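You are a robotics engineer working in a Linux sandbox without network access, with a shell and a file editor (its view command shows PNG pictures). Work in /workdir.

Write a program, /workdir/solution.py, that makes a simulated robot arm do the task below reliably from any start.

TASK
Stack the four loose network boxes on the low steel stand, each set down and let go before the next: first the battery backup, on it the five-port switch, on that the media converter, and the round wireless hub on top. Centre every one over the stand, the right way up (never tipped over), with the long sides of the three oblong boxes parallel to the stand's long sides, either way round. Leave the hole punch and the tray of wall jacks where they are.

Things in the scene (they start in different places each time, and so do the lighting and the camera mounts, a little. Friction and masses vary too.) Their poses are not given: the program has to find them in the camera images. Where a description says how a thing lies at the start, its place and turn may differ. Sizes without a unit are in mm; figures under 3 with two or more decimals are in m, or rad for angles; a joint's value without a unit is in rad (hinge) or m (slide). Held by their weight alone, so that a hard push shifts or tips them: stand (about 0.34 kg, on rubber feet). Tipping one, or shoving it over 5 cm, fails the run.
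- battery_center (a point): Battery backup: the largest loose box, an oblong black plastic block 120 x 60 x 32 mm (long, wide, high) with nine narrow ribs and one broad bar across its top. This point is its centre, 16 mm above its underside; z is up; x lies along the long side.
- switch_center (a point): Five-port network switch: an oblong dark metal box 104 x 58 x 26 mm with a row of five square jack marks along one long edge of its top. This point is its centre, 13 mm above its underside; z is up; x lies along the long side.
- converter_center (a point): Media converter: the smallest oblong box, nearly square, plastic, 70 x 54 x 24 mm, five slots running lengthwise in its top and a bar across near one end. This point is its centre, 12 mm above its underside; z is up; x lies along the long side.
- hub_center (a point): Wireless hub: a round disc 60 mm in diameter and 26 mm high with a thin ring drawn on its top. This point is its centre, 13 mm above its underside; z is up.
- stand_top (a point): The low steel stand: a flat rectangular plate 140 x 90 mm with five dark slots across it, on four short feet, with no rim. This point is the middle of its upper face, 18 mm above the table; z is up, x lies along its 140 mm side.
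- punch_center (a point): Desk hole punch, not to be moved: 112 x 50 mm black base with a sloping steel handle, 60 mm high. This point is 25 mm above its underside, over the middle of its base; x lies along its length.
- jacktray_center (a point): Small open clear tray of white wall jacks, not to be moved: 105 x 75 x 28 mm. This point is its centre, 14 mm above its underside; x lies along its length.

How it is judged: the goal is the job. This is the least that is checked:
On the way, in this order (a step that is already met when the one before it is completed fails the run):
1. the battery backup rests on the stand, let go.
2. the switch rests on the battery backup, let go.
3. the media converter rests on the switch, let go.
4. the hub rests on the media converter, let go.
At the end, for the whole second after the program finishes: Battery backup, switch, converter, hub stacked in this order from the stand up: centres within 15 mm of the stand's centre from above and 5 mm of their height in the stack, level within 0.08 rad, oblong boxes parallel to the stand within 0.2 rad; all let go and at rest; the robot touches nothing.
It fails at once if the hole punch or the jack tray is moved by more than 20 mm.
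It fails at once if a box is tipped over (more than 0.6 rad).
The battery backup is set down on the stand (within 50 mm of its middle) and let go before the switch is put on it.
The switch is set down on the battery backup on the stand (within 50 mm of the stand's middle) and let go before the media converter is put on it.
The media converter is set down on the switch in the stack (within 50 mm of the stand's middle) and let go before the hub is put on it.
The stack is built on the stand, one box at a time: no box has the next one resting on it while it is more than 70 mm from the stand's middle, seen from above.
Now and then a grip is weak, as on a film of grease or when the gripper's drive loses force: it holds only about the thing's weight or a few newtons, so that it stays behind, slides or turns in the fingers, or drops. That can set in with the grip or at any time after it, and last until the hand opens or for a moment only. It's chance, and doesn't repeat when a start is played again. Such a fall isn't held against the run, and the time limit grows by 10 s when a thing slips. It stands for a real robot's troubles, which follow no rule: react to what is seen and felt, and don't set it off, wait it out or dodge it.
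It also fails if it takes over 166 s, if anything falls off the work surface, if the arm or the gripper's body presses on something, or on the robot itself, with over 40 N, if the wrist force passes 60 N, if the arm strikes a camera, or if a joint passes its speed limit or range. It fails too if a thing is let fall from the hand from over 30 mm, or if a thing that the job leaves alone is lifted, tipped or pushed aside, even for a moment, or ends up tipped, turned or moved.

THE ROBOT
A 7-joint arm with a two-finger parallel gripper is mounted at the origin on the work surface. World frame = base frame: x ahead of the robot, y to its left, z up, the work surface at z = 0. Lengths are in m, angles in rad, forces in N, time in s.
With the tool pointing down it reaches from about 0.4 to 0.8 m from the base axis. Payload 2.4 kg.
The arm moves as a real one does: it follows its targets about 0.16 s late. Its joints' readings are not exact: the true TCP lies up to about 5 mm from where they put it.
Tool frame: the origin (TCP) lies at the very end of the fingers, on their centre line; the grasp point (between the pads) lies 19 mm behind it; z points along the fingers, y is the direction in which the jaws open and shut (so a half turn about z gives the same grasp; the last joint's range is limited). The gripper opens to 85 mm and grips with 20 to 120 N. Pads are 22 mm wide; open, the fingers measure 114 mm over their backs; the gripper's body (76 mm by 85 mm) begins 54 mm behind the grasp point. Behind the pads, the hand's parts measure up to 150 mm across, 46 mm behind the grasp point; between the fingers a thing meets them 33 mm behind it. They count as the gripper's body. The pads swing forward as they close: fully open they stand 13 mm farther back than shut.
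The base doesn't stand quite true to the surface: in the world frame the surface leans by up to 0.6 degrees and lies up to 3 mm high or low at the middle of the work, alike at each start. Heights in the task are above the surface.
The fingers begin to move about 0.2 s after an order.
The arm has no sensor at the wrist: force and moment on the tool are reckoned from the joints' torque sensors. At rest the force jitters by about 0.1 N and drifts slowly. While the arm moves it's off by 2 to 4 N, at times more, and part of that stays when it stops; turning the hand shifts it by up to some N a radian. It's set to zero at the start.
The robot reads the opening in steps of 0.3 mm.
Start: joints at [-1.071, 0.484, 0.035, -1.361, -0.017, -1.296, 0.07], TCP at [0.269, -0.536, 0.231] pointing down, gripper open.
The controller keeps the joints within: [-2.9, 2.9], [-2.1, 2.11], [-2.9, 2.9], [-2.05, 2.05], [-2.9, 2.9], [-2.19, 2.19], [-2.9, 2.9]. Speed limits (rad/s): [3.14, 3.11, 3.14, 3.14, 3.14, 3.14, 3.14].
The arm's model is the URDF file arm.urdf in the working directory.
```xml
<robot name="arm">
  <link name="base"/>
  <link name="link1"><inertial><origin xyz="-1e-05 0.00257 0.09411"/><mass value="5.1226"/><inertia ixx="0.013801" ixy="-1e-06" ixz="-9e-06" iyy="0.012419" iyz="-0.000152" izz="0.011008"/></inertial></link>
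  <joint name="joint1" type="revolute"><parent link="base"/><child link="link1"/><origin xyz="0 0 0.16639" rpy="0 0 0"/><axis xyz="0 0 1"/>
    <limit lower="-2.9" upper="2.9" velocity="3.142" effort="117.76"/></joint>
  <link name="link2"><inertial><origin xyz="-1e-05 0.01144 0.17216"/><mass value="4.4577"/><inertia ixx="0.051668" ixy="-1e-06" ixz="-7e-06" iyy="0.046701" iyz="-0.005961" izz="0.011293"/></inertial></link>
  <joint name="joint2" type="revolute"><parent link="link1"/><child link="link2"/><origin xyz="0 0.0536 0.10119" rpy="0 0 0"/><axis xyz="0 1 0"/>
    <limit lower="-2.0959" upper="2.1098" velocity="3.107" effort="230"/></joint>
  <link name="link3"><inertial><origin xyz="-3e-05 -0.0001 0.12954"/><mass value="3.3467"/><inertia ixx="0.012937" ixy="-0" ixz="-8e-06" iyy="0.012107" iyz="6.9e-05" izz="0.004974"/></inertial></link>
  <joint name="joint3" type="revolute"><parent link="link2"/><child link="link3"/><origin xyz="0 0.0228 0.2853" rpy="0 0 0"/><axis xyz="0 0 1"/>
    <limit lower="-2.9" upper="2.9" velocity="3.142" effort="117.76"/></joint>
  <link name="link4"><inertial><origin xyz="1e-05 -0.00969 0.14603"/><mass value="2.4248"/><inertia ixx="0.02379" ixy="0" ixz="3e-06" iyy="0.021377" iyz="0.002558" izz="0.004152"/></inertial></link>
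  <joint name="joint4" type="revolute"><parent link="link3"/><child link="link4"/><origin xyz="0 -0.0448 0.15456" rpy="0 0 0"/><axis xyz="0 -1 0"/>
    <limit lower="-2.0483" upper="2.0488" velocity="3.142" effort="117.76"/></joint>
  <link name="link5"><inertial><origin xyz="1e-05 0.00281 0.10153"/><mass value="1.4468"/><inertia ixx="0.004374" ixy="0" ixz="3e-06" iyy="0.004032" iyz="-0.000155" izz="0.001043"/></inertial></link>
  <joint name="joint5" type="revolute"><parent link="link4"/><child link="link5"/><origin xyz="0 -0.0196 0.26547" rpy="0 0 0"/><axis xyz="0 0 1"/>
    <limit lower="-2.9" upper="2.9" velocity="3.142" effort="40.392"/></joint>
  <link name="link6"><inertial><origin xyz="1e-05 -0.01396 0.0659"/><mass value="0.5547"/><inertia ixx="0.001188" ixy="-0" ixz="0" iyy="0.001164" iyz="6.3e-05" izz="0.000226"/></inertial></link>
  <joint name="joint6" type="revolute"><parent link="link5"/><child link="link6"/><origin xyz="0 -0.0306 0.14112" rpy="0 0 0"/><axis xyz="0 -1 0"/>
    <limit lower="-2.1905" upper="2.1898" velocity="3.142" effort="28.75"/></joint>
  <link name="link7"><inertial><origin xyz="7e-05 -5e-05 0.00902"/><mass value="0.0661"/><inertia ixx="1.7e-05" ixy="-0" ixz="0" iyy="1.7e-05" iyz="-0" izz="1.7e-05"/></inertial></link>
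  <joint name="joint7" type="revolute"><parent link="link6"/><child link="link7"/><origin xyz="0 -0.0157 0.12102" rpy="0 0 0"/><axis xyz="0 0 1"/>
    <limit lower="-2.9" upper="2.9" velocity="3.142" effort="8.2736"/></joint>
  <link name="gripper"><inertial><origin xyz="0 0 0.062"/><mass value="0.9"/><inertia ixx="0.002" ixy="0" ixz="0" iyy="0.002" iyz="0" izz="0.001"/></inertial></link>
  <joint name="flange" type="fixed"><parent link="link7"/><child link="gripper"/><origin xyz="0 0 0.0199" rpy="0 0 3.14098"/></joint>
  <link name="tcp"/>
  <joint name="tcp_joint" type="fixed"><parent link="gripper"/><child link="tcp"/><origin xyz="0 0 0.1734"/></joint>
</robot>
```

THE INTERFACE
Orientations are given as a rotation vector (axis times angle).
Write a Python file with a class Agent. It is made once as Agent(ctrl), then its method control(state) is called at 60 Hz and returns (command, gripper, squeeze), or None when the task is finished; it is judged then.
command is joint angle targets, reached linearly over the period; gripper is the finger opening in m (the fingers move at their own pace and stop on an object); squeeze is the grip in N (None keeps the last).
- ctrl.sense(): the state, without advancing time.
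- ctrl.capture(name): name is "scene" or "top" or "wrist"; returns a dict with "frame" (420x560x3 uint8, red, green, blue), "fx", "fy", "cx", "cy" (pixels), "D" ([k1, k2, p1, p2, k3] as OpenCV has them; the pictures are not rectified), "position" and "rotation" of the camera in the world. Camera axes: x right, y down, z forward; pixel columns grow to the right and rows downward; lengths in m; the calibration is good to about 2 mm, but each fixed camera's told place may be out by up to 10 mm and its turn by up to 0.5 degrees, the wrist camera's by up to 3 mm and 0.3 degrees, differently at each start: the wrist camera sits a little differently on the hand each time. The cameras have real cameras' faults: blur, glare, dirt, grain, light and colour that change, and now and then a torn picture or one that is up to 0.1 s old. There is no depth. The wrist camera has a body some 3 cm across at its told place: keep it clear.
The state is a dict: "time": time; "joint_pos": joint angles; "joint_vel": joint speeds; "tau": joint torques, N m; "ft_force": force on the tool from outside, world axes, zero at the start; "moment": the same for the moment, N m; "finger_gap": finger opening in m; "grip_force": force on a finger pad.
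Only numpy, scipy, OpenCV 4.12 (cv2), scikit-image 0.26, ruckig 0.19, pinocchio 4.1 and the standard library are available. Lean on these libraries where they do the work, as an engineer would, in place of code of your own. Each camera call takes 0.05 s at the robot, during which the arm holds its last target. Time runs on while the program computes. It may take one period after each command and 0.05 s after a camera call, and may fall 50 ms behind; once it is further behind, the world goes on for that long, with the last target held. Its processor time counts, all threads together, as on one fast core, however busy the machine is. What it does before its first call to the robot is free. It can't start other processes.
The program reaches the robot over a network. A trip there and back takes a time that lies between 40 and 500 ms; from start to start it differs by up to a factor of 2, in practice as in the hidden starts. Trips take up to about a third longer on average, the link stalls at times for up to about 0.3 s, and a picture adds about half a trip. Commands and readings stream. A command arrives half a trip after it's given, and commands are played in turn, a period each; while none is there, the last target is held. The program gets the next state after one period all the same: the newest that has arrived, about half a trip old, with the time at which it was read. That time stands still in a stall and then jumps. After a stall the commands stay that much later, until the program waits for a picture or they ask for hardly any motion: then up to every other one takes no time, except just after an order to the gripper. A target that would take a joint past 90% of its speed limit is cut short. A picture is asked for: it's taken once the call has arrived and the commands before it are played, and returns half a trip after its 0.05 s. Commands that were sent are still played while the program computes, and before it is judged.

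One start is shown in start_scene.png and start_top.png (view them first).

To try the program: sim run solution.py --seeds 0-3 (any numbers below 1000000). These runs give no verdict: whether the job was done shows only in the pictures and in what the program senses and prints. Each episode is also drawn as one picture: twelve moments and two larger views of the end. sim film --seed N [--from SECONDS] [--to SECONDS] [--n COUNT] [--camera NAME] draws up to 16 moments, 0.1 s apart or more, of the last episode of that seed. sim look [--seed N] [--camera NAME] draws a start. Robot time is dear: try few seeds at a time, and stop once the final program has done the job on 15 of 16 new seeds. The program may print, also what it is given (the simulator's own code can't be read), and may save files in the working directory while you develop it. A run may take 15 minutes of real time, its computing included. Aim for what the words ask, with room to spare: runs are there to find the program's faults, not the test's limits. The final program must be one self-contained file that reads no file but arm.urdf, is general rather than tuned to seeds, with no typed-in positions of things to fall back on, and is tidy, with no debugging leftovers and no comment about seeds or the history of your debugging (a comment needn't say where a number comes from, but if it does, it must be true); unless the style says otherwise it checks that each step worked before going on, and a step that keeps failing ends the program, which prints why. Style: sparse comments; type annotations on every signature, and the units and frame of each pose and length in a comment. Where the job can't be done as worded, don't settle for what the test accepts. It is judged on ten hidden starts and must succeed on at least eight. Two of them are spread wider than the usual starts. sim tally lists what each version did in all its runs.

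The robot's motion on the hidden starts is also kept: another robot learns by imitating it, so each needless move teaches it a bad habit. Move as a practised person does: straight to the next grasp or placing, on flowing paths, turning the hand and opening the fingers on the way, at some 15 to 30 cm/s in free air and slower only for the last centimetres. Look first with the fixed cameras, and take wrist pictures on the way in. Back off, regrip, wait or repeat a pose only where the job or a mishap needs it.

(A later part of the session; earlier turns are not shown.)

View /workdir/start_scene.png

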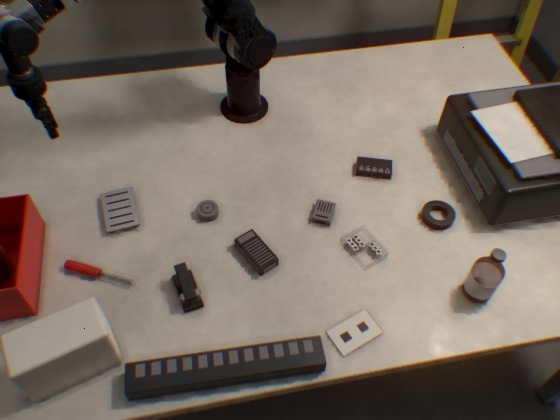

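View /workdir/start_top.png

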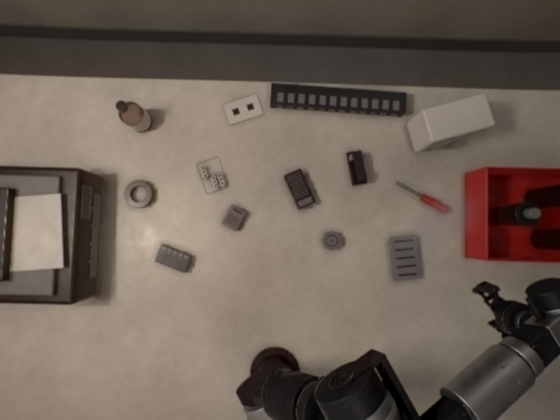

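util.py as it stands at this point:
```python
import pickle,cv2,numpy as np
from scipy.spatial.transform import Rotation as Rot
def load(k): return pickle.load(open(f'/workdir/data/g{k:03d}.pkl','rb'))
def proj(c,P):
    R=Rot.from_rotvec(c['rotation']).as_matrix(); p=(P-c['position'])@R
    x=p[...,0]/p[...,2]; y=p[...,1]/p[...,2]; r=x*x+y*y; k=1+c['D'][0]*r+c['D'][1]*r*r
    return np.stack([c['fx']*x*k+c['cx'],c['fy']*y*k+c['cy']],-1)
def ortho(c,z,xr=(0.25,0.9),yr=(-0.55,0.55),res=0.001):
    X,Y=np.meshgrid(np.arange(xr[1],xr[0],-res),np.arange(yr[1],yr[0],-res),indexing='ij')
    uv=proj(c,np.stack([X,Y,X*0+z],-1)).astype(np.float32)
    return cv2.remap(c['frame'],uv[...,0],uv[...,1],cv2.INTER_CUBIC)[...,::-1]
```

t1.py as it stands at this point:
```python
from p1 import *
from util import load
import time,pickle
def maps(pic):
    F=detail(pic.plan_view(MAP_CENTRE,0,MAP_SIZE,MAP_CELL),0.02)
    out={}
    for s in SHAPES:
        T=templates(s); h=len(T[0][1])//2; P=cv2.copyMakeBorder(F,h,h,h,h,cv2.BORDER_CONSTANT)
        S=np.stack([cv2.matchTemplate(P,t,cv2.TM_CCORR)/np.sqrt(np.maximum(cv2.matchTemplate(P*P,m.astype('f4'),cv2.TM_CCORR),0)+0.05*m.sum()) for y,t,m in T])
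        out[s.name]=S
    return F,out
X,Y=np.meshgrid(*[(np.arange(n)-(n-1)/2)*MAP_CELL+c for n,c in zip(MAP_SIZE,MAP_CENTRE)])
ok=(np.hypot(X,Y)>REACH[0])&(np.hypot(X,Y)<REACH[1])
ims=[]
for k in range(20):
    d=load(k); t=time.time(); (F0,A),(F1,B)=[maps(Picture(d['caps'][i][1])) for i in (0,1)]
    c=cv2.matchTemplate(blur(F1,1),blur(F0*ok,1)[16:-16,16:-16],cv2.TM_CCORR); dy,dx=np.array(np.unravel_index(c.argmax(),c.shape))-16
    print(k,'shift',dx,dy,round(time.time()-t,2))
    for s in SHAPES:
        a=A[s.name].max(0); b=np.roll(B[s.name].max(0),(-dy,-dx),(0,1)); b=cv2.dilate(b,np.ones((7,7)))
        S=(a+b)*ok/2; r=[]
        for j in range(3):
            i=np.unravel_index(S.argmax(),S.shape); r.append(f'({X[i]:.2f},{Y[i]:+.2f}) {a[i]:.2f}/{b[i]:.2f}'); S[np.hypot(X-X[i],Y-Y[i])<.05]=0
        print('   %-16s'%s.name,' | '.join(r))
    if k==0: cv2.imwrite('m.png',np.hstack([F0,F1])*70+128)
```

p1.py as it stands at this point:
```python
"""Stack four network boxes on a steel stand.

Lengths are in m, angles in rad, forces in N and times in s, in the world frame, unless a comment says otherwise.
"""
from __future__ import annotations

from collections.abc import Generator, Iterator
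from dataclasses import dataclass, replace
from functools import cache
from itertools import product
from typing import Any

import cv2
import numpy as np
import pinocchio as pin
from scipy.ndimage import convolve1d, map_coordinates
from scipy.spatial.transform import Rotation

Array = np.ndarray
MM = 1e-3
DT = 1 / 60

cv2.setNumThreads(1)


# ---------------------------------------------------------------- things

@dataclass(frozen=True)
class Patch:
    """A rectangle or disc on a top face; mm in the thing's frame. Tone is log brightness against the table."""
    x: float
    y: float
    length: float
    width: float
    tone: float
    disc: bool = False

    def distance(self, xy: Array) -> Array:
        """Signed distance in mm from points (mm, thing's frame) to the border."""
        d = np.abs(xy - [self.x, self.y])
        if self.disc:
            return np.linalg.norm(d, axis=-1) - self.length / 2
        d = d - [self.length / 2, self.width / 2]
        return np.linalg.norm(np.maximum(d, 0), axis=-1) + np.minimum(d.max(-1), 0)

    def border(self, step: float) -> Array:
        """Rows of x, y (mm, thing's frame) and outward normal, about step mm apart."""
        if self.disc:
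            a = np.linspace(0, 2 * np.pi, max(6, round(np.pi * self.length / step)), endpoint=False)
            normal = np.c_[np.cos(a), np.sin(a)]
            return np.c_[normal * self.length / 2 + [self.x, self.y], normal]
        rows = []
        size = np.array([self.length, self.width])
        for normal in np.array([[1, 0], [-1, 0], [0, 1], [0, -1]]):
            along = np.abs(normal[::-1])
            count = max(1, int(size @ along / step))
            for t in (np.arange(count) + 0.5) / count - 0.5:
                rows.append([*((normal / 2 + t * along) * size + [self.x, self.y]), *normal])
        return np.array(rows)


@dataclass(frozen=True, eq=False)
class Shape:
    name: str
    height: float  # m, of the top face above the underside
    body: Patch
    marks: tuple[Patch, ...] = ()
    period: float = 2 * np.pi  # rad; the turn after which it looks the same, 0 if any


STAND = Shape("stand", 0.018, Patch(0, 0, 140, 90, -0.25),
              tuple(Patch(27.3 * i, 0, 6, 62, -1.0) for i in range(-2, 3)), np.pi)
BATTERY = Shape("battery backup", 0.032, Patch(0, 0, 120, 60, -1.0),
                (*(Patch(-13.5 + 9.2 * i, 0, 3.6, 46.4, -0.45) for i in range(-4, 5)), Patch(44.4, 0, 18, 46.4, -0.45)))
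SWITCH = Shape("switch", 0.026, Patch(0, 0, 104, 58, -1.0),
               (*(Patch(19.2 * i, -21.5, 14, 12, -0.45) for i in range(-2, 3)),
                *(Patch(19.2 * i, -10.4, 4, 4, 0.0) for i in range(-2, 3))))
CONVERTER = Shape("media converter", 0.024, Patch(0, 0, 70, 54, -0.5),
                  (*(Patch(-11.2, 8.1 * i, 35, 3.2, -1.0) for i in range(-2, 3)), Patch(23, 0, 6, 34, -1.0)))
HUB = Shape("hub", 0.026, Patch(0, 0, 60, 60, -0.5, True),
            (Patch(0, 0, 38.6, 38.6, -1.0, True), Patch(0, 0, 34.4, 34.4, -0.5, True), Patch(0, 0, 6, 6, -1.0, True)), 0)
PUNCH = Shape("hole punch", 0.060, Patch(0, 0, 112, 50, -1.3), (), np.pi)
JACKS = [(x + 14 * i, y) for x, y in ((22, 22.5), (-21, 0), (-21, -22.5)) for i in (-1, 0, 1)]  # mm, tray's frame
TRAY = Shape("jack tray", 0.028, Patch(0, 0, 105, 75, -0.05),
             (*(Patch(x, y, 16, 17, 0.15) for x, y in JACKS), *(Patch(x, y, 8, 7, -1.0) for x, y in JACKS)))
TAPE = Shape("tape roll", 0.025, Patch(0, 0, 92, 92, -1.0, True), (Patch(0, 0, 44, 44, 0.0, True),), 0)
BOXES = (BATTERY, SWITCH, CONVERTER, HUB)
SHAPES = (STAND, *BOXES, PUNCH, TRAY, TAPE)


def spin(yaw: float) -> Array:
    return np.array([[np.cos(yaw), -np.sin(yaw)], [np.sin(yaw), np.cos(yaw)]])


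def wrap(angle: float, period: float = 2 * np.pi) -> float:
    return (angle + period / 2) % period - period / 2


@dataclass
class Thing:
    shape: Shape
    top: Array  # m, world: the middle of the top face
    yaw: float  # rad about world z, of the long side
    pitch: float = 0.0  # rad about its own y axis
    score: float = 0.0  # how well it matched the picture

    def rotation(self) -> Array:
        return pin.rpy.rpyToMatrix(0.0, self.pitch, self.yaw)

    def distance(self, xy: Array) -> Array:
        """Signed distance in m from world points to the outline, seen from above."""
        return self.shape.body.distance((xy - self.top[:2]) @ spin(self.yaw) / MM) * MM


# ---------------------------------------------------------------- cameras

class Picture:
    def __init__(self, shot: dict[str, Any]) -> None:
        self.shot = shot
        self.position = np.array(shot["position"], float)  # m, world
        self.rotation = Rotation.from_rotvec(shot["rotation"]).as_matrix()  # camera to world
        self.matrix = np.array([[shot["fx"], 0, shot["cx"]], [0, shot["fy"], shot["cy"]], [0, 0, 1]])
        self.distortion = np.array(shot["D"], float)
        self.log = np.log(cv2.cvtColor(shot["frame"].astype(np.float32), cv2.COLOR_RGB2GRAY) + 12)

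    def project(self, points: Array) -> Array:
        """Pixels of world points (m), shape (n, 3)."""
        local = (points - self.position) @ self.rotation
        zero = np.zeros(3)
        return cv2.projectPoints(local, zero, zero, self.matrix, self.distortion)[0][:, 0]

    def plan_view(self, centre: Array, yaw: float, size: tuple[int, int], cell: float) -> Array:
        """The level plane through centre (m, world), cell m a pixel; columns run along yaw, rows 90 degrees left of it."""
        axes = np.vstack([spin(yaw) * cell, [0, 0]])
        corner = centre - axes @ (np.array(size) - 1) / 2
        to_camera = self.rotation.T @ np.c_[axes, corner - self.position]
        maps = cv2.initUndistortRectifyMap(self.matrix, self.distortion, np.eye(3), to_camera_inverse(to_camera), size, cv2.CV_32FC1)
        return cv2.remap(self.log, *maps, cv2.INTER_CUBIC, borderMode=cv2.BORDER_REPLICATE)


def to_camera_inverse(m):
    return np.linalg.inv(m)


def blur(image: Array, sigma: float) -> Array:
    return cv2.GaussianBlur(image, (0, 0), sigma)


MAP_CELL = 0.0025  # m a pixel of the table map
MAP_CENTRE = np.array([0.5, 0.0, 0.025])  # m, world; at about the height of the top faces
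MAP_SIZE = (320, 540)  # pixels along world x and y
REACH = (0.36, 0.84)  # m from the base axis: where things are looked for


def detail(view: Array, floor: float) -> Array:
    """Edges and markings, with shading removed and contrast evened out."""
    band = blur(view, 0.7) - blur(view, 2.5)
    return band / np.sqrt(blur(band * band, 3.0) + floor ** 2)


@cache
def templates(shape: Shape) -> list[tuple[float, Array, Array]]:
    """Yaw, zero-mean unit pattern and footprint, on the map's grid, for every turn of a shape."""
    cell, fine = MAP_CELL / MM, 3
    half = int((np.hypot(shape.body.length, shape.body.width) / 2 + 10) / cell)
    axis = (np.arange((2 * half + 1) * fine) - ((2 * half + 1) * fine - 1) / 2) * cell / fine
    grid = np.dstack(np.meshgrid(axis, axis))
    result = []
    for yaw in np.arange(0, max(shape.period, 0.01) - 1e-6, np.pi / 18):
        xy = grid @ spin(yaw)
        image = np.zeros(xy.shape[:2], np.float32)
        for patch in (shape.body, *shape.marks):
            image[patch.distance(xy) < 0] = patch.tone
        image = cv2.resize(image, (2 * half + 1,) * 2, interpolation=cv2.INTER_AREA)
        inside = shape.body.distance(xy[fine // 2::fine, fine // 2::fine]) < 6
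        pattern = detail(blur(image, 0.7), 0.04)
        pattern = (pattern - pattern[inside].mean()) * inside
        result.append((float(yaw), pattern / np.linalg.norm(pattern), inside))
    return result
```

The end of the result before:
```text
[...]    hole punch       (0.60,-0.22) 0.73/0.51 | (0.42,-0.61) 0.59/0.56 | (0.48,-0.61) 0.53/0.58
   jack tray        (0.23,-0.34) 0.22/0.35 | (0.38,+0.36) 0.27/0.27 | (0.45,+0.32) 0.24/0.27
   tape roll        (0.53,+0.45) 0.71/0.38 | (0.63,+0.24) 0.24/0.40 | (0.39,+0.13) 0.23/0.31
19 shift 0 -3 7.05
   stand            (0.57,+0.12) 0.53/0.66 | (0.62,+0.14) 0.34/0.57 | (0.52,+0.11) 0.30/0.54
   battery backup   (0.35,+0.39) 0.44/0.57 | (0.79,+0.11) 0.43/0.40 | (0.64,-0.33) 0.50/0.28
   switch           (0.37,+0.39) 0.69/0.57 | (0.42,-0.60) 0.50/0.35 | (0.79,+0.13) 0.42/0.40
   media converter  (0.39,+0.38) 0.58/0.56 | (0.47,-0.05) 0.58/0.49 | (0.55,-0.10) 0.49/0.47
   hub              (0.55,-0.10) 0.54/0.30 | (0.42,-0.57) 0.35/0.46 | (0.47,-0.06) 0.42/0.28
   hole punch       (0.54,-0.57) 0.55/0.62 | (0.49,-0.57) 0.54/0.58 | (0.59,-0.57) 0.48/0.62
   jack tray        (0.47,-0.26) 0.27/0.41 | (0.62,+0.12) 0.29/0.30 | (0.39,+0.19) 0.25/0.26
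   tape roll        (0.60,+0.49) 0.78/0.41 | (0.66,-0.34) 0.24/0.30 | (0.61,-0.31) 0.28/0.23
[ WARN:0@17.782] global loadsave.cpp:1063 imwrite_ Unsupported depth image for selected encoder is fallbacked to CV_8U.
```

```bash
cd /workdir; cat > t2.py <<'E'
from p1 import *
from util import load
import time,pickle,sys
from multiprocessing import Pool
def hp(v): return blur(v,0.6)-blur(v,1.8)
@cache
def inner(shape):
    cell, fine = MAP_CELL / MM, 3
    half = int((np.hypot(shape.body.length, shape.body.width) / 2 + 10) / cell)
    axis = (np.arange((2 * half + 1) * fine) - ((2 * half + 1) * fine - 1) / 2) * cell / fine
    grid = np.dstack(np.meshgrid(axis, axis)); result = []
    for yaw in np.arange(0, max(shape.period, 0.01) - 1e-6, np.pi / 24):
        xy = grid @ spin(yaw); image = np.zeros(xy.shape[:2], np.float32)
        for patch in (shape.body, *shape.marks): image[patch.distance(xy) < 0] = patch.tone
        image = cv2.resize(image, (2 * half + 1,) * 2, interpolation=cv2.INTER_AREA)
        inside = shape.body.distance(xy[1::3, 1::3]) < -5.5
        p = feat(blur(image, 0.6),.02); p = (p - p[inside].mean()) * inside
        result.append((float(yaw), p / np.linalg.norm(p), inside))
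    return result
def feat(v,floor):
    b=hp(v); return b/np.sqrt(blur(b*b,2.0)+floor**2)
def ncc(F,T):
    h=len(T[0][1])//2; P=cv2.copyMakeBorder(F,h,h,h,h,cv2.BORDER_CONSTANT)
    return np.stack([cv2.matchTemplate(P,t,cv2.TM_CCORR)/np.sqrt(np.maximum(cv2.matchTemplate(P*P,m.astype('f4'),cv2.TM_CCORR),0)+0.05*m.sum()) for y,t,m in T])
X,Y=np.meshgrid(*[(np.arange(n)-(n-1)/2)*MAP_CELL+c for n,c in zip(MAP_SIZE,MAP_CENTRE)])
ok=(np.hypot(X,Y)>REACH[0])&(np.hypot(X,Y)<REACH[1])
def one(k):
    d=load(k); V=[Picture(d['caps'][i][1]).plan_view(MAP_CENTRE,0,MAP_SIZE,MAP_CELL) for i in (0,1)]
    F0,F1=[detail(v,.02) for v in V]
    c=cv2.matchTemplate(blur(F1,1),blur(F0*ok,1)[16:-16,16:-16],cv2.TM_CCORR); dy,dx=np.array(np.unravel_index(c.argmax(),c.shape))-16
    o=f'{k} shift {dx} {dy}\n'
    for s in (STAND,*BOXES,TRAY):
        a=ncc(feat(V[0],.01),inner(s)).max(0); b=np.roll(ncc(feat(V[1],.01),inner(s)).max(0),(-dy,-dx),(0,1)); b=cv2.dilate(b,np.ones((11,11)))
        S=(a+b)*ok/2; r=[]
        for j in range(3):
            i=np.unravel_index(S.argmax(),S.shape); r.append(f'({X[i]:.2f},{Y[i]:+.2f}) {a[i]:.2f}/{b[i]:.2f}'); S[np.hypot(X-X[i],Y-Y[i])<.07]=0
        o+='   %-16s'%s.name+' | '.join(r)+'\n'
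    return o
with Pool(4) as p: print(''.join(p.map(one,range(20))))
E
python t2.py
```

```text
0 shift -2 0
   stand           (0.61,+0.03) 0.79/0.73 | (0.53,+0.04) 0.39/0.43 | (0.37,+0.25) 0.35/0.29
   battery backup  (0.43,+0.10) 0.69/0.78 | (0.74,-0.39) 0.34/0.34 | (0.50,-0.64) 0.39/0.26
   switch          (0.38,+0.23) 0.59/0.46 | (0.53,-0.28) 0.36/0.30 | (0.40,+0.13) 0.32/0.33
   media converter (0.57,+0.20) 0.51/0.71 | (0.44,+0.09) 0.56/0.53 | (0.38,+0.13) 0.41/0.50
   hub             (0.40,-0.22) 0.79/0.36 | (0.57,+0.49) 0.50/0.38 | (0.39,+0.22) 0.41/0.38
   jack tray       (0.66,-0.24) 0.47/0.51 | (0.40,+0.13) 0.32/0.33 | (0.47,+0.63) 0.33/0.31
1 shift 7 1
   stand           (0.46,+0.02) 0.80/0.81 | (0.38,+0.04) 0.34/0.49 | (0.54,+0.01) 0.38/0.37
   battery backup  (0.53,-0.22) 0.84/0.62 | (0.47,-0.15) 0.36/0.35 | (0.73,-0.40) 0.32/0.35
   switch          (0.50,-0.36) 0.69/0.70 | (0.47,-0.29) 0.29/0.46 | (0.28,+0.63) 0.30/0.36
   media converter (0.59,+0.32) 0.70/0.65 | (0.54,-0.25) 0.56/0.53 | (0.68,-0.49) 0.45/0.48
   hub             (0.44,+0.28) 0.72/0.68 | (0.54,+0.43) 0.45/0.46 | (0.52,-0.37) 0.35/0.47
   jack tray       (0.65,+0.04) 0.42/0.49 | (0.50,+0.04) 0.27/0.38 | (0.39,+0.04) 0.31/0.29
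2 shift 13 -6
   stand           (0.53,+0.30) 0.83/0.73 | (0.45,+0.31) 0.49/0.49 | (0.61,+0.29) 0.37/0.31
   battery backup  (0.51,-0.03) 0.68/0.77 | (0.61,-0.38) 0.32/0.35 | (0.56,-0.08) 0.41/0.23
   switch          (0.68,-0.14) 0.57/0.73 | (0.72,-0.20) 0.46/0.36 | (0.41,+0.63) 0.30/0.36
   media converter (0.59,+0.11) 0.58/0.74 | (0.52,-0.03) 0.59/0.57 | (0.35,-0.62) 0.48/0.46
   hub             (0.66,+0.18) 0.77/0.33 | (0.60,-0.22) 0.42/0.38 | (0.80,+0.17) 0.42/0.37
   jack tray       (0.41,+0.14) 0.54/0.27 | (0.46,+0.61) 0.30/0.31 | (0.58,+0.28) 0.28/0.31
3 shift 3 3
   stand           (0.70,+0.07) 0.80/0.75 | (0.63,+0.10) 0.35/0.55 | (0.78,+0.06) 0.38/0.33
   battery backup  (0.48,+0.29) 0.69/0.75 | (0.43,+0.64) 0.23/0.45 | (0.35,+0.64) 0.25/0.38
   switch          (0.51,+0.11) 0.45/0.77 | (0.49,+0.17) 0.29/0.44 | (0.32,+0.62) 0.32/0.34
   media converter (0.53,-0.15) 0.55/0.77 | (0.48,+0.29) 0.53/0.54 | (0.71,+0.40) 0.48/0.45
   hub             (0.65,+0.26) 0.72/0.36 | (0.58,+0.42) 0.43/0.46 | (0.52,+0.08) 0.30/0.46
   jack tray       (0.44,-0.28) 0.45/0.55 | (0.38,-0.32) 0.19/0.44 | (0.52,+0.63) 0.32/0.29
4 shift 5 0
   stand           (0.59,+0.18) 0.74/0.72 | (0.51,+0.17) 0.38/0.52 | (0.67,+0.19) 0.40/0.32
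   battery backup  (0.46,+0.28) 0.80/0.63 | (0.38,+0.24) 0.37/0.33 | (0.59,+0.10) 0.31/0.34
   switch          (0.59,-0.09) 0.56/0.54 | (0.61,-0.03) 0.43/0.38 | (0.49,+0.60) 0.30/0.37
   media converter (0.53,-0.29) 0.53/0.75 | (0.47,+0.28) 0.58/0.53 | (0.32,-0.63) 0.48/0.46
   hub             (0.43,+0.16) 0.64/0.33 | (0.63,-0.21) 0.41/0.39 | (0.83,+0.08) 0.41/0.39
   jack tray       (0.43,-0.09) 0.48/0.31 | (0.64,+0.18) 0.33/0.32 | (0.56,-0.37) 0.30/0.34
5 shift 5 -4
   stand           (0.69,-0.18) 0.79/0.79 | (0.77,-0.20) 0.35/0.41 | (0.61,-0.15) 0.38/0.36
   battery backup  (0.59,+0.11) 0.69/0.68 | (0.41,-0.63) 0.32/0.31 | (0.53,+0.17) 0.34/0.26
   switch          (0.50,+0.03) 0.79/0.39 | (0.51,-0.52) 0.30/0.33 | (0.46,+0.38) 0.27/0.36
   media converter (0.56,-0.31) 0.77/0.78 | (0.59,+0.11) 0.57/0.49 | (0.50,-0.48) 0.45/0.44
   hub             (0.48,-0.15) 0.71/0.56 | (0.56,+0.45) 0.45/0.37 | (0.43,+0.59) 0.34/0.40
   jack tray       (0.67,-0.02) 0.39/0.49 | (0.57,+0.17) 0.31/0.31 | (0.45,+0.61) 0.28/0.31
6 shift 9 1
   stand           (0.41,-0.41) 0.82/0.80 | (0.33,-0.41) 0.47/0.42 | (0.49,-0.42) 0.37/0.31
   battery backup  (0.54,+0.37) 0.75/0.68 | (0.43,+0.54) 0.27/0.34 | (0.48,+0.43) 0.28/0.33
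   switch          (0.40,-0.13) 0.66/0.32 | (0.34,+0.60) 0.37/0.30 | (0.42,+0.60) 0.30/0.35
   media converter (0.52,-0.08) 0.66/0.56 | (0.55,+0.36) 0.52/0.57 | (0.65,+0.26) 0.49/0.43
   hub             (0.59,-0.15) 0.39/0.68 | (0.81,+0.16) 0.42/0.38 | (0.57,+0.47) 0.37/0.38
   jack tray       (0.48,+0.14) 0.49/0.45 | (0.38,+0.60) 0.27/0.35 | (0.41,-0.43) 0.31/0.31
7 shift 3 3
   stand           (0.64,+0.13) 0.78/0.80 | (0.57,+0.10) 0.34/0.48 | (0.72,+0.16) 0.36/0.32
   battery backup  (0.62,-0.16) 0.75/0.74 | (0.43,-0.64) 0.38/0.30 | (0.54,-0.64) 0.39/0.29
   switch          (0.47,-0.28) 0.73/0.55 | (0.46,-0.21) 0.29/0.49 | (0.50,-0.34) 0.33/0.32
   media converter (0.63,+0.30) 0.67/0.78 | (0.62,-0.16) 0.52/0.56 | (0.81,-0.01) 0.49/0.46
   hub             (0.52,+0.21) 0.57/0.81 | (0.54,+0.41) 0.43/0.40 | (0.48,-0.27) 0.30/0.48
   jack tray       (0.42,+0.13) 0.48/0.48 | (0.70,-0.14) 0.38/0.24 | (0.40,+0.61) 0.28/0.33
8 shift 8 -1
   stand           (0.49,-0.39) 0.81/0.74 | (0.41,-0.40) 0.47/0.37 | (0.57,-0.38) 0.36/0.34
   battery backup  (0.64,-0.23) 0.81/0.76 | (0.61,-0.15) 0.30/0.37 | (0.40,-0.40) 0.35/0.31
   switch          (0.42,-0.11) 0.70/0.69 | (0.57,+0.05) 0.36/0.35 | (0.60,-0.59) 0.33/0.36
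   media converter (0.39,+0.29) 0.70/0.71 | (0.65,-0.25) 0.51/0.59 | (0.18,+0.65) 0.48/0.48
   hub             (0.46,+0.10) 0.71/0.71 | (0.49,+0.62) 0.42/0.36 | (0.53,+0.42) 0.34/0.42
   jack tray       (0.64,+0.19) 0.53/0.54 | (0.41,-0.37) 0.30/0.31 | (0.48,-0.37) 0.28/0.31
9 shift 0 0
   stand           (0.60,-0.26) 0.80/0.80 | (0.68,-0.25) 0.38/0.48 | (0.52,-0.28) 0.35/0.34
   battery backup  (0.34,+0.42) 0.40/0.65 | (0.74,-0.39) 0.29/0.36 | (0.47,-0.35) 0.30/0.34
   switch          (0.55,-0.07) 0.65/0.67 | (0.49,-0.03) 0.31/0.40 | (0.45,+0.62) 0.32/0.35
   media converter (0.46,-0.35) 0.66/0.76 | (0.36,+0.38) 0.52/0.54 | (0.31,+0.43) 0.41/0.52
   hub             (0.41,+0.19) 0.53/0.70 | (0.58,+0.44) 0.41/0.41 | (0.58,-0.08) 0.39/0.41
   jack tray       (0.62,+0.05) 0.44/0.46 | (0.47,+0.61) 0.35/0.30 | (0.40,+0.63) 0.34/0.26
10 shift 8 3
   stand           (0.39,-0.23) 0.82/0.79 | (0.31,-0.25) 0.39/0.41 | (0.47,-0.21) 0.34/0.45
   battery backup  (0.60,-0.00) 0.70/0.71 | (0.77,+0.13) 0.35/0.32 | (0.43,+0.64) 0.24/0.42
   switch          (0.60,-0.16) 0.74/0.43 | (0.60,-0.35) 0.30/0.36 | (0.53,-0.53) 0.35/0.31
   media converter (0.53,+0.17) 0.65/0.64 | (0.61,-0.01) 0.61/0.61 | (0.31,-0.62) 0.46/0.46
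   hub             (0.46,-0.06) 0.58/0.80 | (0.30,+0.59) 0.44/0.39 | (0.57,+0.47) 0.38/0.43
   jack tray       (0.64,+0.23) 0.38/0.30 | (0.39,-0.20) 0.34/0.28 | (0.46,+0.61) 0.31/0.31
11 shift 4 -4
   stand           (0.62,+0.26) 0.81/0.84 | (0.70,+0.26) 0.54/0.39 | (0.54,+0.26) 0.49/0.43
   battery backup  (0.53,-0.08) 0.79/0.65 | (0.52,-0.64) 0.38/0.43 | (0.41,-0.63) 0.36/0.43
   switch          (0.39,+0.20) 0.80/0.76 | (0.43,+0.60) 0.34/0.34 | (0.36,-0.20) 0.29/0.36
   media converter (0.34,-0.24) 0.72/0.69 | (0.54,-0.09) 0.54/0.60 | (0.19,+0.59) 0.45/0.47
   hub             (0.62,-0.27) 0.65/0.82 | (0.52,+0.43) 0.44/0.42 | (0.40,+0.19) 0.36/0.43
   jack tray       (0.38,-0.09) 0.48/0.49 | (0.48,-0.08) 0.34/0.32 | (0.53,-0.37) 0.30/0.33
12 shift 9 -5
   stand           (0.38,+0.21) 0.78/0.72 | (0.30,+0.22) 0.35/0.49 | (0.46,+0.18) 0.38/0.41
   battery backup  (0.50,-0.22) 0.74/0.79 | (0.79,+0.07) 0.35/0.33 | (0.52,+0.55) 0.34/0.33
   switch          (0.47,+0.41) 0.77/0.80 | (0.43,+0.34) 0.25/0.44 | (0.41,-0.61) 0.36/0.31
   media converter (0.47,-0.02) 0.69/0.81 | (0.50,-0.22) 0.57/0.52 | (0.50,+0.49) 0.46/0.47
   hub             (0.66,+0.12) 0.76/0.63 | (0.59,+0.45) 0.42/0.44 | (0.47,+0.37) 0.39/0.47
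   jack tray       (0.64,+0.23) 0.40/0.44 | (0.44,+0.16) 0.33/0.31 | (0.36,+0.19) 0.28/0.32
13 shift 4 -2
   stand           (0.69,-0.21) 0.84/0.68 | (0.60,-0.21) 0.46/0.59 | (0.77,-0.21) 0.47/0.41
   battery backup  (0.45,+0.41) 0.37/0.69 | (0.56,+0.01) 0.28/0.35 | (0.44,+0.64) 0.25/0.38
   switch          (0.53,+0.17) 0.35/0.49 | (0.58,+0.52) 0.35/0.34 | (0.54,-0.53) 0.33/0.33
   media converter (0.56,+0.01) 0.51/0.80 | (0.46,+0.40) 0.54/0.53 | (0.31,-0.61) 0.43/0.47
   hub             (0.43,-0.07) 0.69/0.33 | (0.59,+0.49) 0.39/0.44 | (0.64,+0.24) 0.33/0.47
   jack tray       (0.44,-0.32) 0.49/0.52 | (0.64,-0.17) 0.32/0.32 | (0.75,-0.24) 0.30/0.28
14 shift 7 -1
   stand           (0.56,-0.29) 0.81/0.82 | (0.48,-0.27) 0.37/0.54 | (0.64,-0.30) 0.42/0.37
   battery backup  (0.42,-0.09) 0.69/0.70 | (0.40,-0.02) 0.21/0.52 | (0.39,+0.55) 0.34/0.35
   switch          (0.49,+0.24) 0.61/0.65 | (0.55,+0.20) 0.46/0.28 | (0.43,-0.47) 0.29/0.35
   media converter (0.35,+0.39) 0.67/0.42 | (0.41,-0.08) 0.54/0.47 | (0.73,-0.35) 0.49/0.47
   hub             (0.60,-0.09) 0.33/0.74 | (0.53,+0.43) 0.45/0.37 | (0.24,+0.44) 0.42/0.39
   jack tray       (0.59,-0.44) 0.44/0.44 | (0.39,+0.61) 0.31/0.32 | (0.57,-0.26) 0.32/0.29
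15 shift 8 -2
   stand           (0.54,-0.26) 0.69/0.78 | (0.47,-0.29) 0.33/0.51 | (0.62,-0.24) 0.34/0.40
   battery backup  (0.43,-0.20) 0.87/0.65 | (0.38,-0.25) 0.25/0.45 | (0.40,+0.55) 0.33/0.35
   switch          (0.54,+0.27) 0.56/0.74 | (0.23,+0.61) 0.33/0.34 | (0.61,+0.29) 0.44/0.22
   media converter (0.44,+0.21) 0.66/0.70 | (0.43,-0.20) 0.60/0.57 | (0.38,-0.26) 0.47/0.44
   hub             (0.56,-0.06) 0.34/0.79 | (0.84,-0.01) 0.31/0.51 | (0.48,+0.63) 0.44/0.37
   jack tray       (0.75,-0.12) 0.39/0.48 | (0.57,-0.23) 0.26/0.36 | (0.63,-0.29) 0.26/0.33
16 shift 13 6
   stand           (0.49,+0.42) 0.81/0.80 | (0.41,+0.44) 0.36/0.60 | (0.57,+0.41) 0.37/0.51
   battery backup  (0.71,+0.01) 0.64/0.72 | (0.64,+0.02) 0.28/0.51 | (0.41,+0.43) 0.33/0.37
   switch          (0.59,+0.15) 0.72/0.52 | (0.59,+0.22) 0.27/0.50 | (0.46,-0.54) 0.36/0.33
   media converter (0.34,-0.38) 0.64/0.63 | (0.69,+0.01) 0.55/0.55 | (0.66,+0.08) 0.45/0.45
   hub             (0.44,-0.09) 0.74/0.33 | (0.67,+0.42) 0.35/0.52 | (0.80,+0.15) 0.43/0.41
   jack tray       (0.67,-0.25) 0.29/0.40 | (0.62,+0.04) 0.27/0.36 | (0.76,+0.15) 0.33/0.29
17 shift 12 0
   stand           (0.61,+0.16) 0.69/0.74 | (0.69,+0.16) 0.44/0.34 | (0.55,-0.57) 0.32/0.33
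   battery backup  (0.43,+0.15) 0.49/0.70 | (0.78,+0.11) 0.34/0.33 | (0.42,+0.55) 0.31/0.35
   switch          (0.49,-0.22) 0.79/0.29 | (0.46,+0.20) 0.34/0.33 | (0.72,-0.01) 0.30/0.36
   media converter (0.44,+0.14) 0.56/0.64 | (0.68,-0.01) 0.55/0.58 | (0.54,-0.48) 0.47/0.48
   hub             (0.57,-0.09) 0.73/0.28 | (0.81,+0.16) 0.40/0.39 | (0.53,+0.47) 0.33/0.43
   jack tray       (0.44,+0.33) 0.47/0.45 | (0.60,+0.13) 0.29/0.34 | (0.39,-0.04) 0.22/0.40
18 shift 14 -5
   stand           (0.43,+0.33) 0.78/0.76 | (0.35,+0.35) 0.41/0.59 | (0.50,+0.30) 0.25/0.39
   battery backup  (0.31,-0.32) 0.63/0.52 | (0.34,+0.34) 0.30/0.39 | (0.41,+0.25) 0.32/0.32
   switch          (0.61,+0.24) 0.64/0.56 | (0.68,+0.26) 0.44/0.27 | (0.62,-0.25) 0.36/0.30
   media converter (0.39,+0.14) 0.65/0.59 | (0.30,-0.33) 0.46/0.58 | (0.63,+0.18) 0.48/0.46
   hub             (0.44,-0.08) 0.71/0.37 | (0.53,+0.44) 0.46/0.41 | (0.60,+0.23) 0.44/0.41
   jack tray       (0.24,-0.33) 0.30/0.38 | (0.62,+0.02) 0.30/0.37 | (0.41,+0.36) 0.29/0.32
19 shift 0 -3
   stand           (0.57,+0.12) 0.76/0.82 | (0.49,+0.09) 0.39/0.52 | (0.65,+0.14) 0.38/0.45
   battery backup  (0.62,-0.32) 0.53/0.72 | (0.39,+0.55) 0.34/0.35 | (0.32,+0.55) 0.32/0.34
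   switch          (0.37,+0.39) 0.71/0.64 | (0.30,+0.41) 0.25/0.44 | (0.49,+0.63) 0.29/0.35
   media converter (0.45,-0.07) 0.53/0.67 | (0.62,-0.31) 0.59/0.56 | (0.40,+0.45) 0.49/0.45
   hub             (0.55,-0.10) 0.67/0.34 | (0.34,+0.38) 0.49/0.42 | (0.59,+0.49) 0.36/0.50
   jack tray       (0.48,-0.27) 0.27/0.46 | (0.47,+0.61) 0.32/0.30 | (0.55,+0.14) 0.32/0.30
```

```bash
cd /workdir; python - <<'E'
s=open('p1.py').read()
s=s[:s.index('def to_camera_inverse')].replace('to_camera_inverse(to_camera)','np.linalg.inv(to_camera)')
s=s.replace('''        maps = cv2.initUndistortRectifyMap(self.matrix, self.distortion, np.eye(3), np.linalg.inv(to_camera), size, cv2.CV_32FC1)
''','''        maps = cv2.initUndistortRectifyMap(self.matrix, self.distortion, np.linalg.inv(to_camera), np.eye(3),
                                           size, cv2.CV_32FC1)
''')
s+='''def blur(image: Array, sigma: float) -> Array:
    return cv2.GaussianBlur(image, (0, 0), sigma)


def peak(image: Array) -> tuple[int, int]:
    """Row and column of the largest value."""
    return cv2.minMaxLoc(image)[3][::-1]


# ---------------------------------------------------------------- coarse search with the fixed cameras

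MAP_CELL = 0.0025  # m a pixel of the table map
MAP_SIZE = (320, 540)  # pixels along world x and y
MAP_CENTRE = np.array([0.49, 0.0, 0.025])  # m, world; at about the height of the top faces
MAP_XY = np.dstack(np.meshgrid(*[(np.arange(n) - (n - 1) / 2) * MAP_CELL for n in MAP_SIZE])) + MAP_CENTRE[:2]
IN_REACH = np.abs(np.linalg.norm(MAP_XY, axis=2) - 0.6) < 0.23
PAR = dict(s1=0.6, s2=1.8, s3=2.0, floor=0.015, w=0.5, inset=5.5, step=24, dil=7)


def detail(view: Array) -> Array:
    """Edges and markings, with shading removed and contrast evened out."""
    band = blur(view, PAR['s1']) - blur(view, PAR['s2'])
    return band / np.sqrt(blur(band * band, PAR['s3']) + PAR['floor'] ** 2)


@cache
def templates(shape: Shape) -> tuple[Array, Array]:
    """Yaws (rad) and a pattern on the map's grid for each; a perfect match scores about 1."""
    cell, fine = MAP_CELL / MM, 3
    size = 2 * int((np.hypot(shape.body.length, shape.body.width) / 2 + 10) / cell) + 1
    axis = (np.arange(size * fine) - (size * fine - 1) / 2) * cell / fine
    grid = np.dstack(np.meshgrid(axis, axis))
    yaws = np.arange(max(1, round(shape.period / np.pi * PAR['step']))) * np.pi / PAR['step']
    patterns = []
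    for yaw in yaws:
        xy = grid @ spin(yaw)
        image = np.zeros(xy.shape[:2], np.float32)
        for patch in (shape.body, *shape.marks):
            image[patch.distance(xy) < 0] = patch.tone
        image = detail(blur(cv2.resize(image, (size, size), interpolation=cv2.INTER_AREA), 0.6))
        edge = shape.body.distance(xy[1::fine, 1::fine])
        pattern = np.zeros_like(image)
        for part, weight in ((edge < -PAR['inset'], len(shape.marks) > 0), (np.abs(edge) < PAR['inset'], PAR['w'] * (shape.body.tone < -0.3))):
            if weight:
                values = image[part] - image[part].mean()
                pattern[part] = weight * values / np.sqrt((values @ values) * len(values))
        patterns.append(pattern)
    return yaws, np.array(patterns)


class TableMap:
    """Both fixed cameras' pictures, seen from straight above and searched together."""

    def __init__(self, pictures: list[Picture]) -> None:
        self.views = [p.plan_view(MAP_CENTRE, 0.0, MAP_SIZE, MAP_CELL) for p in pictures]
        self.details = [detail(v) for v in self.views]
        self.spectra = [cv2.dft(d) for d in self.details]

    def scores(self, shape: Shape) -> list[Array]:
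        """For each camera, the best match over all turns at every map cell."""
        yaws, patterns = templates(shape)
        size = patterns.shape[1]
        best = [np.full(MAP_SIZE[::-1], -1, np.float32) for _ in self.spectra]
        for pattern in patterns[yaws < np.pi - 1e-6]:
            padded = np.zeros(MAP_SIZE[::-1], np.float32)
            padded[:size, :size] = pattern
            spectrum = cv2.dft(np.roll(padded, (-(size // 2),) * 2, (0, 1)))
            # Convolution is correlation with the pattern turned half round.
            for correlate in (True, False) if shape.period > np.pi else (True,):
                for view, score in zip(self.spectra, best):
                    match = cv2.idft(cv2.mulSpectrums(view, spectrum, 0, conjB=correlate),
                                     flags=cv2.DFT_REAL_OUTPUT | cv2.DFT_SCALE)
                    np.maximum(score, match, out=score)
        return best
'''
open('p2.py','w').write(s)
E
cat > t3.py <<'E'
from p2 import *
import p2
from util import load
import time,pickle,sys
from multiprocessing import Pool
X,Y=MAP_XY[...,0],MAP_XY[...,1]
def one(k,draw=False):
    d=load(k); M=TableMap([Picture(d['caps'][i][1]) for i in (0,1)]); free=IN_REACH.copy(); res=[]
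    for s in SHAPES: templates(s)
    t=time.time()
    for s in (STAND,BATTERY,SWITCH,CONVERTER,HUB,TAPE,PUNCH,TRAY):
        a,b=M.scores(s)
        if s is STAND:
            i=np.array(peak((a+cv2.dilate(b,np.ones((41,41))))*free)); j=peak(b*(np.hypot(X-X[*i],Y-Y[*i])<.05)); sh=i-j
        b=cv2.dilate(np.roll(b,sh,(0,1)),np.ones((PAR['dil'],)*2)); S=(a+b)*free/2
        i=peak(S); D=np.hypot(X-X[i],Y-Y[i]); j=peak(S*(D>.04))
        res.append((X[i],Y[i],S[i],S[j],X[j],Y[j])); free&=D>(s.body.width/2+35)*MM
    return np.array(res),time.time()-t,sh
if __name__=='__main__':
  with Pool(4) as p: R=p.map(one,range(20))
  for k,(r,t,sh) in enumerate(R): print(k,round(t,2),sh,' '.join(f'({x:.2f},{y:+.2f}){a:.2f}/{b:.2f}' for x,y,a,b,*_ in r))
  pickle.dump([r[0] for r in R],open('logs/gt.pkl','wb'))
E
python t3.py
```

```text
0 1.36 [-1  7] (0.61,+0.03)0.62/0.38 (0.44,+0.10)1.01/0.58 (0.39,+0.24)0.71/0.49 (0.58,+0.19)0.57/0.44 (0.40,-0.22)0.82/0.46 (0.58,+0.50)0.46/0.21 (0.49,-0.29)0.34/0.24 (0.66,-0.24)0.42/0.28
1 1.4 [-3 -4] (0.46,+0.02)0.69/0.43 (0.53,-0.22)0.93/0.52 (0.50,-0.36)0.85/0.59 (0.59,+0.32)0.68/0.47 (0.44,+0.28)0.74/0.43 (0.55,+0.43)0.67/0.22 (0.63,-0.16)0.39/0.26 (0.65,+0.04)0.39/0.27
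2 1.07 [ 4 -8] (0.53,+0.30)0.67/0.41 (0.53,-0.05)1.03/0.60 (0.69,-0.15)0.85/0.47 (0.62,+0.10)0.82/0.46 (0.66,+0.18)0.84/0.43 (0.56,+0.45)0.71/0.21 (0.47,-0.30)0.40/0.29 (0.41,+0.14)0.34/0.24
3 1.38 [-5  2] (0.70,+0.07)0.67/0.44 (0.50,+0.28)0.84/0.60 (0.52,+0.11)0.90/0.51 (0.53,-0.14)0.76/0.51 (0.65,+0.26)0.85/0.36 (0.59,+0.42)0.65/0.23 (0.68,-0.19)0.42/0.26 (0.44,-0.28)0.42/0.32
4 0.99 [-1  1] (0.59,+0.18)0.63/0.42 (0.46,+0.28)0.90/0.57 (0.60,-0.08)0.73/0.44 (0.54,-0.28)0.70/0.46 (0.43,+0.16)0.78/0.35 (0.59,+0.48)0.74/0.25 (0.62,-0.21)0.27/0.25 (0.43,-0.09)0.35/0.25
5 1.07 [ 4 -2] (0.69,-0.17)0.67/0.42 (0.59,+0.11)0.80/0.56 (0.50,+0.03)0.93/0.51 (0.56,-0.31)0.77/0.45 (0.48,-0.15)0.87/0.45 (0.57,+0.45)0.63/0.23 (0.45,+0.36)0.33/0.24 (0.67,-0.02)0.39/0.27
6 1.21 [-1 -5] (0.41,-0.41)0.70/0.43 (0.54,+0.37)1.02/0.70 (0.40,-0.13)0.72/0.38 (0.52,-0.08)0.66/0.41 (0.59,-0.15)0.90/0.35 (0.58,+0.48)0.72/0.25 (0.67,+0.21)0.43/0.28 (0.48,+0.14)0.41/0.28
7 1.28 [-4  1] (0.64,+0.13)0.68/0.43 (0.64,-0.14)1.00/0.76 (0.47,-0.28)0.98/0.53 (0.63,+0.30)0.78/0.43 (0.53,+0.21)0.91/0.35 (0.55,+0.42)0.72/0.22 (0.49,-0.07)0.32/0.24 (0.42,+0.13)0.39/0.27
8 1.28 [-2 -7] (0.49,-0.39)0.67/0.40 (0.64,-0.23)1.03/0.55 (0.42,-0.11)0.89/0.49 (0.39,+0.29)0.78/0.45 (0.46,+0.10)0.86/0.39 (0.53,+0.43)0.61/0.22 (0.62,+0.03)0.33/0.25 (0.64,+0.19)0.43/0.32
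9 1.24 [-1  3] (0.60,-0.26)0.68/0.45 (0.34,+0.42)0.57/0.43 (0.55,-0.07)0.89/0.57 (0.46,-0.34)0.70/0.51 (0.41,+0.19)0.77/0.41 (0.58,+0.44)0.63/0.23 (0.64,+0.21)0.32/0.23 (0.62,+0.05)0.39/0.27
10 1.44 [-2 -5] (0.39,-0.23)0.69/0.44 (0.62,-0.00)0.81/0.69 (0.60,-0.16)0.75/0.42 (0.53,+0.17)0.55/0.51 (0.47,-0.06)0.90/0.38 (0.56,+0.46)0.67/0.26 (0.44,+0.31)0.36/0.26 (0.64,+0.23)0.30/0.25
11 1.2 [ 3 -3] (0.62,+0.26)0.69/0.45 (0.53,-0.08)0.83/0.47 (0.39,+0.20)0.99/0.54 (0.34,-0.24)0.62/0.45 (0.62,-0.27)0.81/0.41 (0.52,+0.42)0.72/0.23 (0.46,+0.09)0.34/0.24 (0.38,-0.09)0.39/0.22
12 1.51 [ 6 -7] (0.38,+0.21)0.65/0.41 (0.50,-0.22)0.99/0.54 (0.47,+0.41)0.93/0.57 (0.47,-0.02)0.75/0.51 (0.66,+0.12)0.77/0.37 (0.60,+0.44)0.82/0.25 (0.69,-0.15)0.34/0.22 (0.64,+0.23)0.37/0.26
13 1.22 [1 3] (0.69,-0.21)0.70/0.47 (0.48,+0.40)0.63/0.45 (0.54,+0.16)0.49/0.44 (0.57,+0.01)0.72/0.47 (0.43,-0.07)0.85/0.42 (0.59,+0.49)0.59/0.22 (0.71,+0.26)0.26/0.25 (0.44,-0.32)0.43/0.29
14 1.05 [ 1 -2] (0.56,-0.29)0.70/0.46 (0.42,-0.07)1.09/0.55 (0.50,+0.23)0.96/0.58 (0.35,+0.39)0.66/0.41 (0.62,-0.09)0.81/0.41 (0.53,+0.43)0.81/0.23 (0.66,+0.22)0.34/0.26 (0.59,-0.44)0.38/0.27
15 1.44 [ 0 -2] (0.55,-0.27)0.67/0.39 (0.43,-0.20)1.16/0.55 (0.56,+0.27)0.80/0.44 (0.44,+0.21)0.88/0.48 (0.57,-0.07)0.89/0.36 (0.59,+0.42)0.78/0.27 (0.49,+0.60)0.28/0.27 (0.76,-0.13)0.37/0.25
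16 1.16 [-6 -8] (0.49,+0.42)0.68/0.45 (0.68,+0.01)0.89/0.56 (0.59,+0.15)1.00/0.59 (0.34,-0.38)0.59/0.48 (0.44,-0.09)0.82/0.40 (0.67,+0.41)0.69/0.27 (0.49,+0.07)0.32/0.26 (0.68,-0.26)0.34/0.25
17 1.55 [ 0 -6] (0.63,+0.16)0.68/0.42 (0.46,+0.16)0.92/0.49 (0.49,-0.22)0.83/0.43 (0.69,-0.01)0.68/0.39 (0.57,-0.09)0.90/0.42 (0.53,+0.46)0.67/0.24 (0.43,-0.07)0.33/0.28 (0.44,+0.33)0.40/0.27
18 1.25 [ 3 -9] (0.43,+0.33)0.67/0.42 (0.30,-0.32)0.75/0.52 (0.62,+0.24)0.66/0.45 (0.39,+0.14)0.79/0.51 (0.44,-0.08)0.89/0.41 (0.53,+0.45)0.68/0.25 (0.60,-0.22)0.36/0.25 (0.64,+0.02)0.31/0.26
19 1.36 [1 6] (0.57,+0.11)0.69/0.43 (0.64,-0.33)0.75/0.51 (0.37,+0.39)0.85/0.48 (0.46,-0.07)0.67/0.50 (0.55,-0.10)0.84/0.43 (0.60,+0.49)0.74/0.24 (0.42,+0.16)0.29/0.27 (0.49,-0.27)0.31/0.27
```

```bash
cd /workdir; cat > t4.py <<'E'
from p2 import *
import p2
from util import load
import time,pickle,sys
from multiprocessing import Pool
X,Y=MAP_XY[...,0],MAP_XY[...,1]
G=pickle.load(open('logs/gt.pkl','rb')); G[15][6,:2]=(.45,.37)
def one(par):
    PAR.update(dict(s1=0.6, s2=1.8, s3=2.0, floor=0.015, w=0.5, inset=5.5, step=24, dil=7)); PAR.update(par); templates.cache_clear(); out=[]; txt=''
    for k in range(20):
      d=load(k); M=TableMap([Picture(d['caps'][i][1]) for i in (2,3)]); free=IN_REACH.copy(); res=[]
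      for n,s in enumerate((STAND,BATTERY,SWITCH,CONVERTER,HUB)):
        a,b=M.scores(s); D=np.hypot(X-G[k][n,0],Y-G[k][n,1])
        if s is STAND:
            i=np.array(peak(a*(D<.02))); j=peak(b*(D<.05)); sh=i-j
        b=cv2.dilate(np.roll(b,sh,(0,1)),np.ones((PAR['dil'],)*2)); S=(a+b)*free/2
        i=peak(S*(D<.015)); j=peak(S*(D>.06)); res.append(S[i]/S[j]); free&=D>(s.body.width/2+35)*MM
        if res[-1]<1.3: txt+=f' [{k} {s.name} {a[i]:.2f}/{b[i]:.2f} vs ({X[j]:.2f},{Y[j]:.2f}) {a[j]:.2f}/{b[j]:.2f}]'
      out.append(res)
    out=np.sort(out,0)
    return f'{par} min {out[0].round(2)} low4 {out[:4].mean(0).round(2)} med {out[10].round(2)}'+(txt if not par else '')
with Pool(4) as p:
    for r in p.imap(one,eval(sys.argv[1])): print(r)
E
python t4.py "[{},dict(w=.25),dict(w=.8),dict(floor=.007),dict(floor=.03),dict(s2=1.3),dict(s2=2.6),dict(s3=3.5),dict(s3=1.2),dict(inset=4),dict(inset=7),dict(dil=5),dict(dil=9),dict(s1=.9,s2=1.5),dict(step=18),dict(step=36)]"
python -c "
from util import *
for k in range(20):
  c=load(k)['caps']; print(k,[ (round(float(np.abs(d:=cv2.blur(c[i][1]['frame'].astype('f4')-c[i+2][1]['frame'],(5,5))).mean()),1),round(float(np.abs(d).max()))) for i in (0,1)])"
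```

```text
{} min [1.85 1.38 1.11 1.07 1.74] low4 [2.04 1.69 1.57 1.24 1.81] med [2.27 2.27 2.17 1.55 2.14] [10 media converter 0.59/0.51 vs (0.47,-0.07) 0.49/0.54] [13 switch 0.46/0.48 vs (0.52,0.64) 0.51/0.33] [16 media converter 0.60/0.60 vs (0.37,0.63) 0.59/0.39]
{'w': 0.25} min [1.85 1.75 1.12 1.36 1.75] low4 [2.04 1.91 1.61 1.42 1.83] med [2.27 2.25 2.2  1.72 2.04]
{'w': 0.8} min [1.85 1.09 1.08 0.86 1.59] low4 [2.04 1.36 1.48 1.11 1.62] med [2.27 1.97 1.99 1.38 2.02]
{'floor': 0.007} min [1.86 1.45 1.08 1.09 1.72] low4 [2.03 1.73 1.53 1.28 1.88] med [2.22 2.36 2.11 1.61 2.19]
{'floor': 0.03} min [1.87 1.26 1.17 1.04 1.54] low4 [2.05 1.64 1.6  1.16 1.64] med [2.3  2.19 2.21 1.53 1.96]
{'s2': 1.3} min [1.93 1.49 1.19 1.34 1.97] low4 [2.03 1.73 1.58 1.54 2.14] med [2.26 2.33 2.17 1.91 2.65]
{'s2': 2.6} min [1.78 1.36 1.05 1.02 1.39] low4 [1.92 1.58 1.51 1.09 1.49] med [2.17 2.26 2.07 1.34 1.73]
{'s3': 3.5} min [1.89 1.18 1.21 1.01 1.71] low4 [2.04 1.55 1.59 1.19 1.77] med [2.25 2.2  2.08 1.55 2.14]
{'s3': 1.2} min [1.88 1.45 1.03 1.08 1.55] low4 [2.03 1.75 1.53 1.21 1.64] med [2.28 2.32 2.08 1.52 1.95]
{'inset': 4} min [1.87 1.28 1.1  1.09 1.51] low4 [2.04 1.53 1.58 1.27 1.61] med [2.24 2.19 2.19 1.6  1.85]
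{'inset': 7} min [1.84 1.48 1.16 1.09 1.71] low4 [2.02 1.73 1.59 1.25 1.77] med [2.28 2.3  2.22 1.54 2.1 ]
{'dil': 5} min [1.85 1.35 1.11 1.15 1.73] low4 [2.04 1.59 1.52 1.26 1.86] med [2.27 2.25 2.17 1.55 2.12]
{'dil': 9} min [1.85 1.51 1.11 1.07 1.65] low4 [2.02 1.77 1.58 1.23 1.72] med [2.27 2.26 2.07 1.54 2.07]
{'s1': 0.9, 's2': 1.5} min [1.87 1.21 1.17 0.93 1.51] low4 [2.05 1.56 1.57 1.05 1.6 ] med [2.3  2.21 2.19 1.37 1.93]
{'step': 18} min [1.84 1.59 1.12 1.08 1.74] low4 [2.03 1.72 1.5  1.23 1.79] med [2.25 2.   2.15 1.55 2.08]
{'step': 36} min [1.84 1.51 1.18 1.09 1.76] low4 [2.07 1.8  1.61 1.27 1.85] med [2.27 2.39 2.21 1.54 2.14]
0 [(0.1, 2), (12.6, 34)]
1 [(0.4, 3), (2.9, 9)]
2 [(0.1, 3), (2.9, 8)]
3 [(2.7, 9), (2.7, 8)]
4 [(2.1, 7), (7.9, 22)]
5 [(0.1, 4), (1.1, 12)]
6 [(4.2, 13), (0.5, 7)]
7 [(0.5, 2), (0.8, 3)]
8 [(6.6, 22), (0.1, 4)]
9 [(1.4, 18), (0.3, 4)]
10 [(0.2, 3), (0.2, 2)]
11 [(10.9, 27), (0.1, 2)]
12 [(0.3, 6), (1.2, 4)]
13 [(0.7, 7), (0.2, 3)]
14 [(1.3, 5), (15.4, 40)]
15 [(0.2, 3), (3.1, 8)]
16 [(0.8, 9), (0.2, 2)]
17 [(0.2, 3), (6.5, 19)]
18 [(0.9, 3), (2.1, 6)]
19 [(0.1, 4), (0.3, 4)]
```

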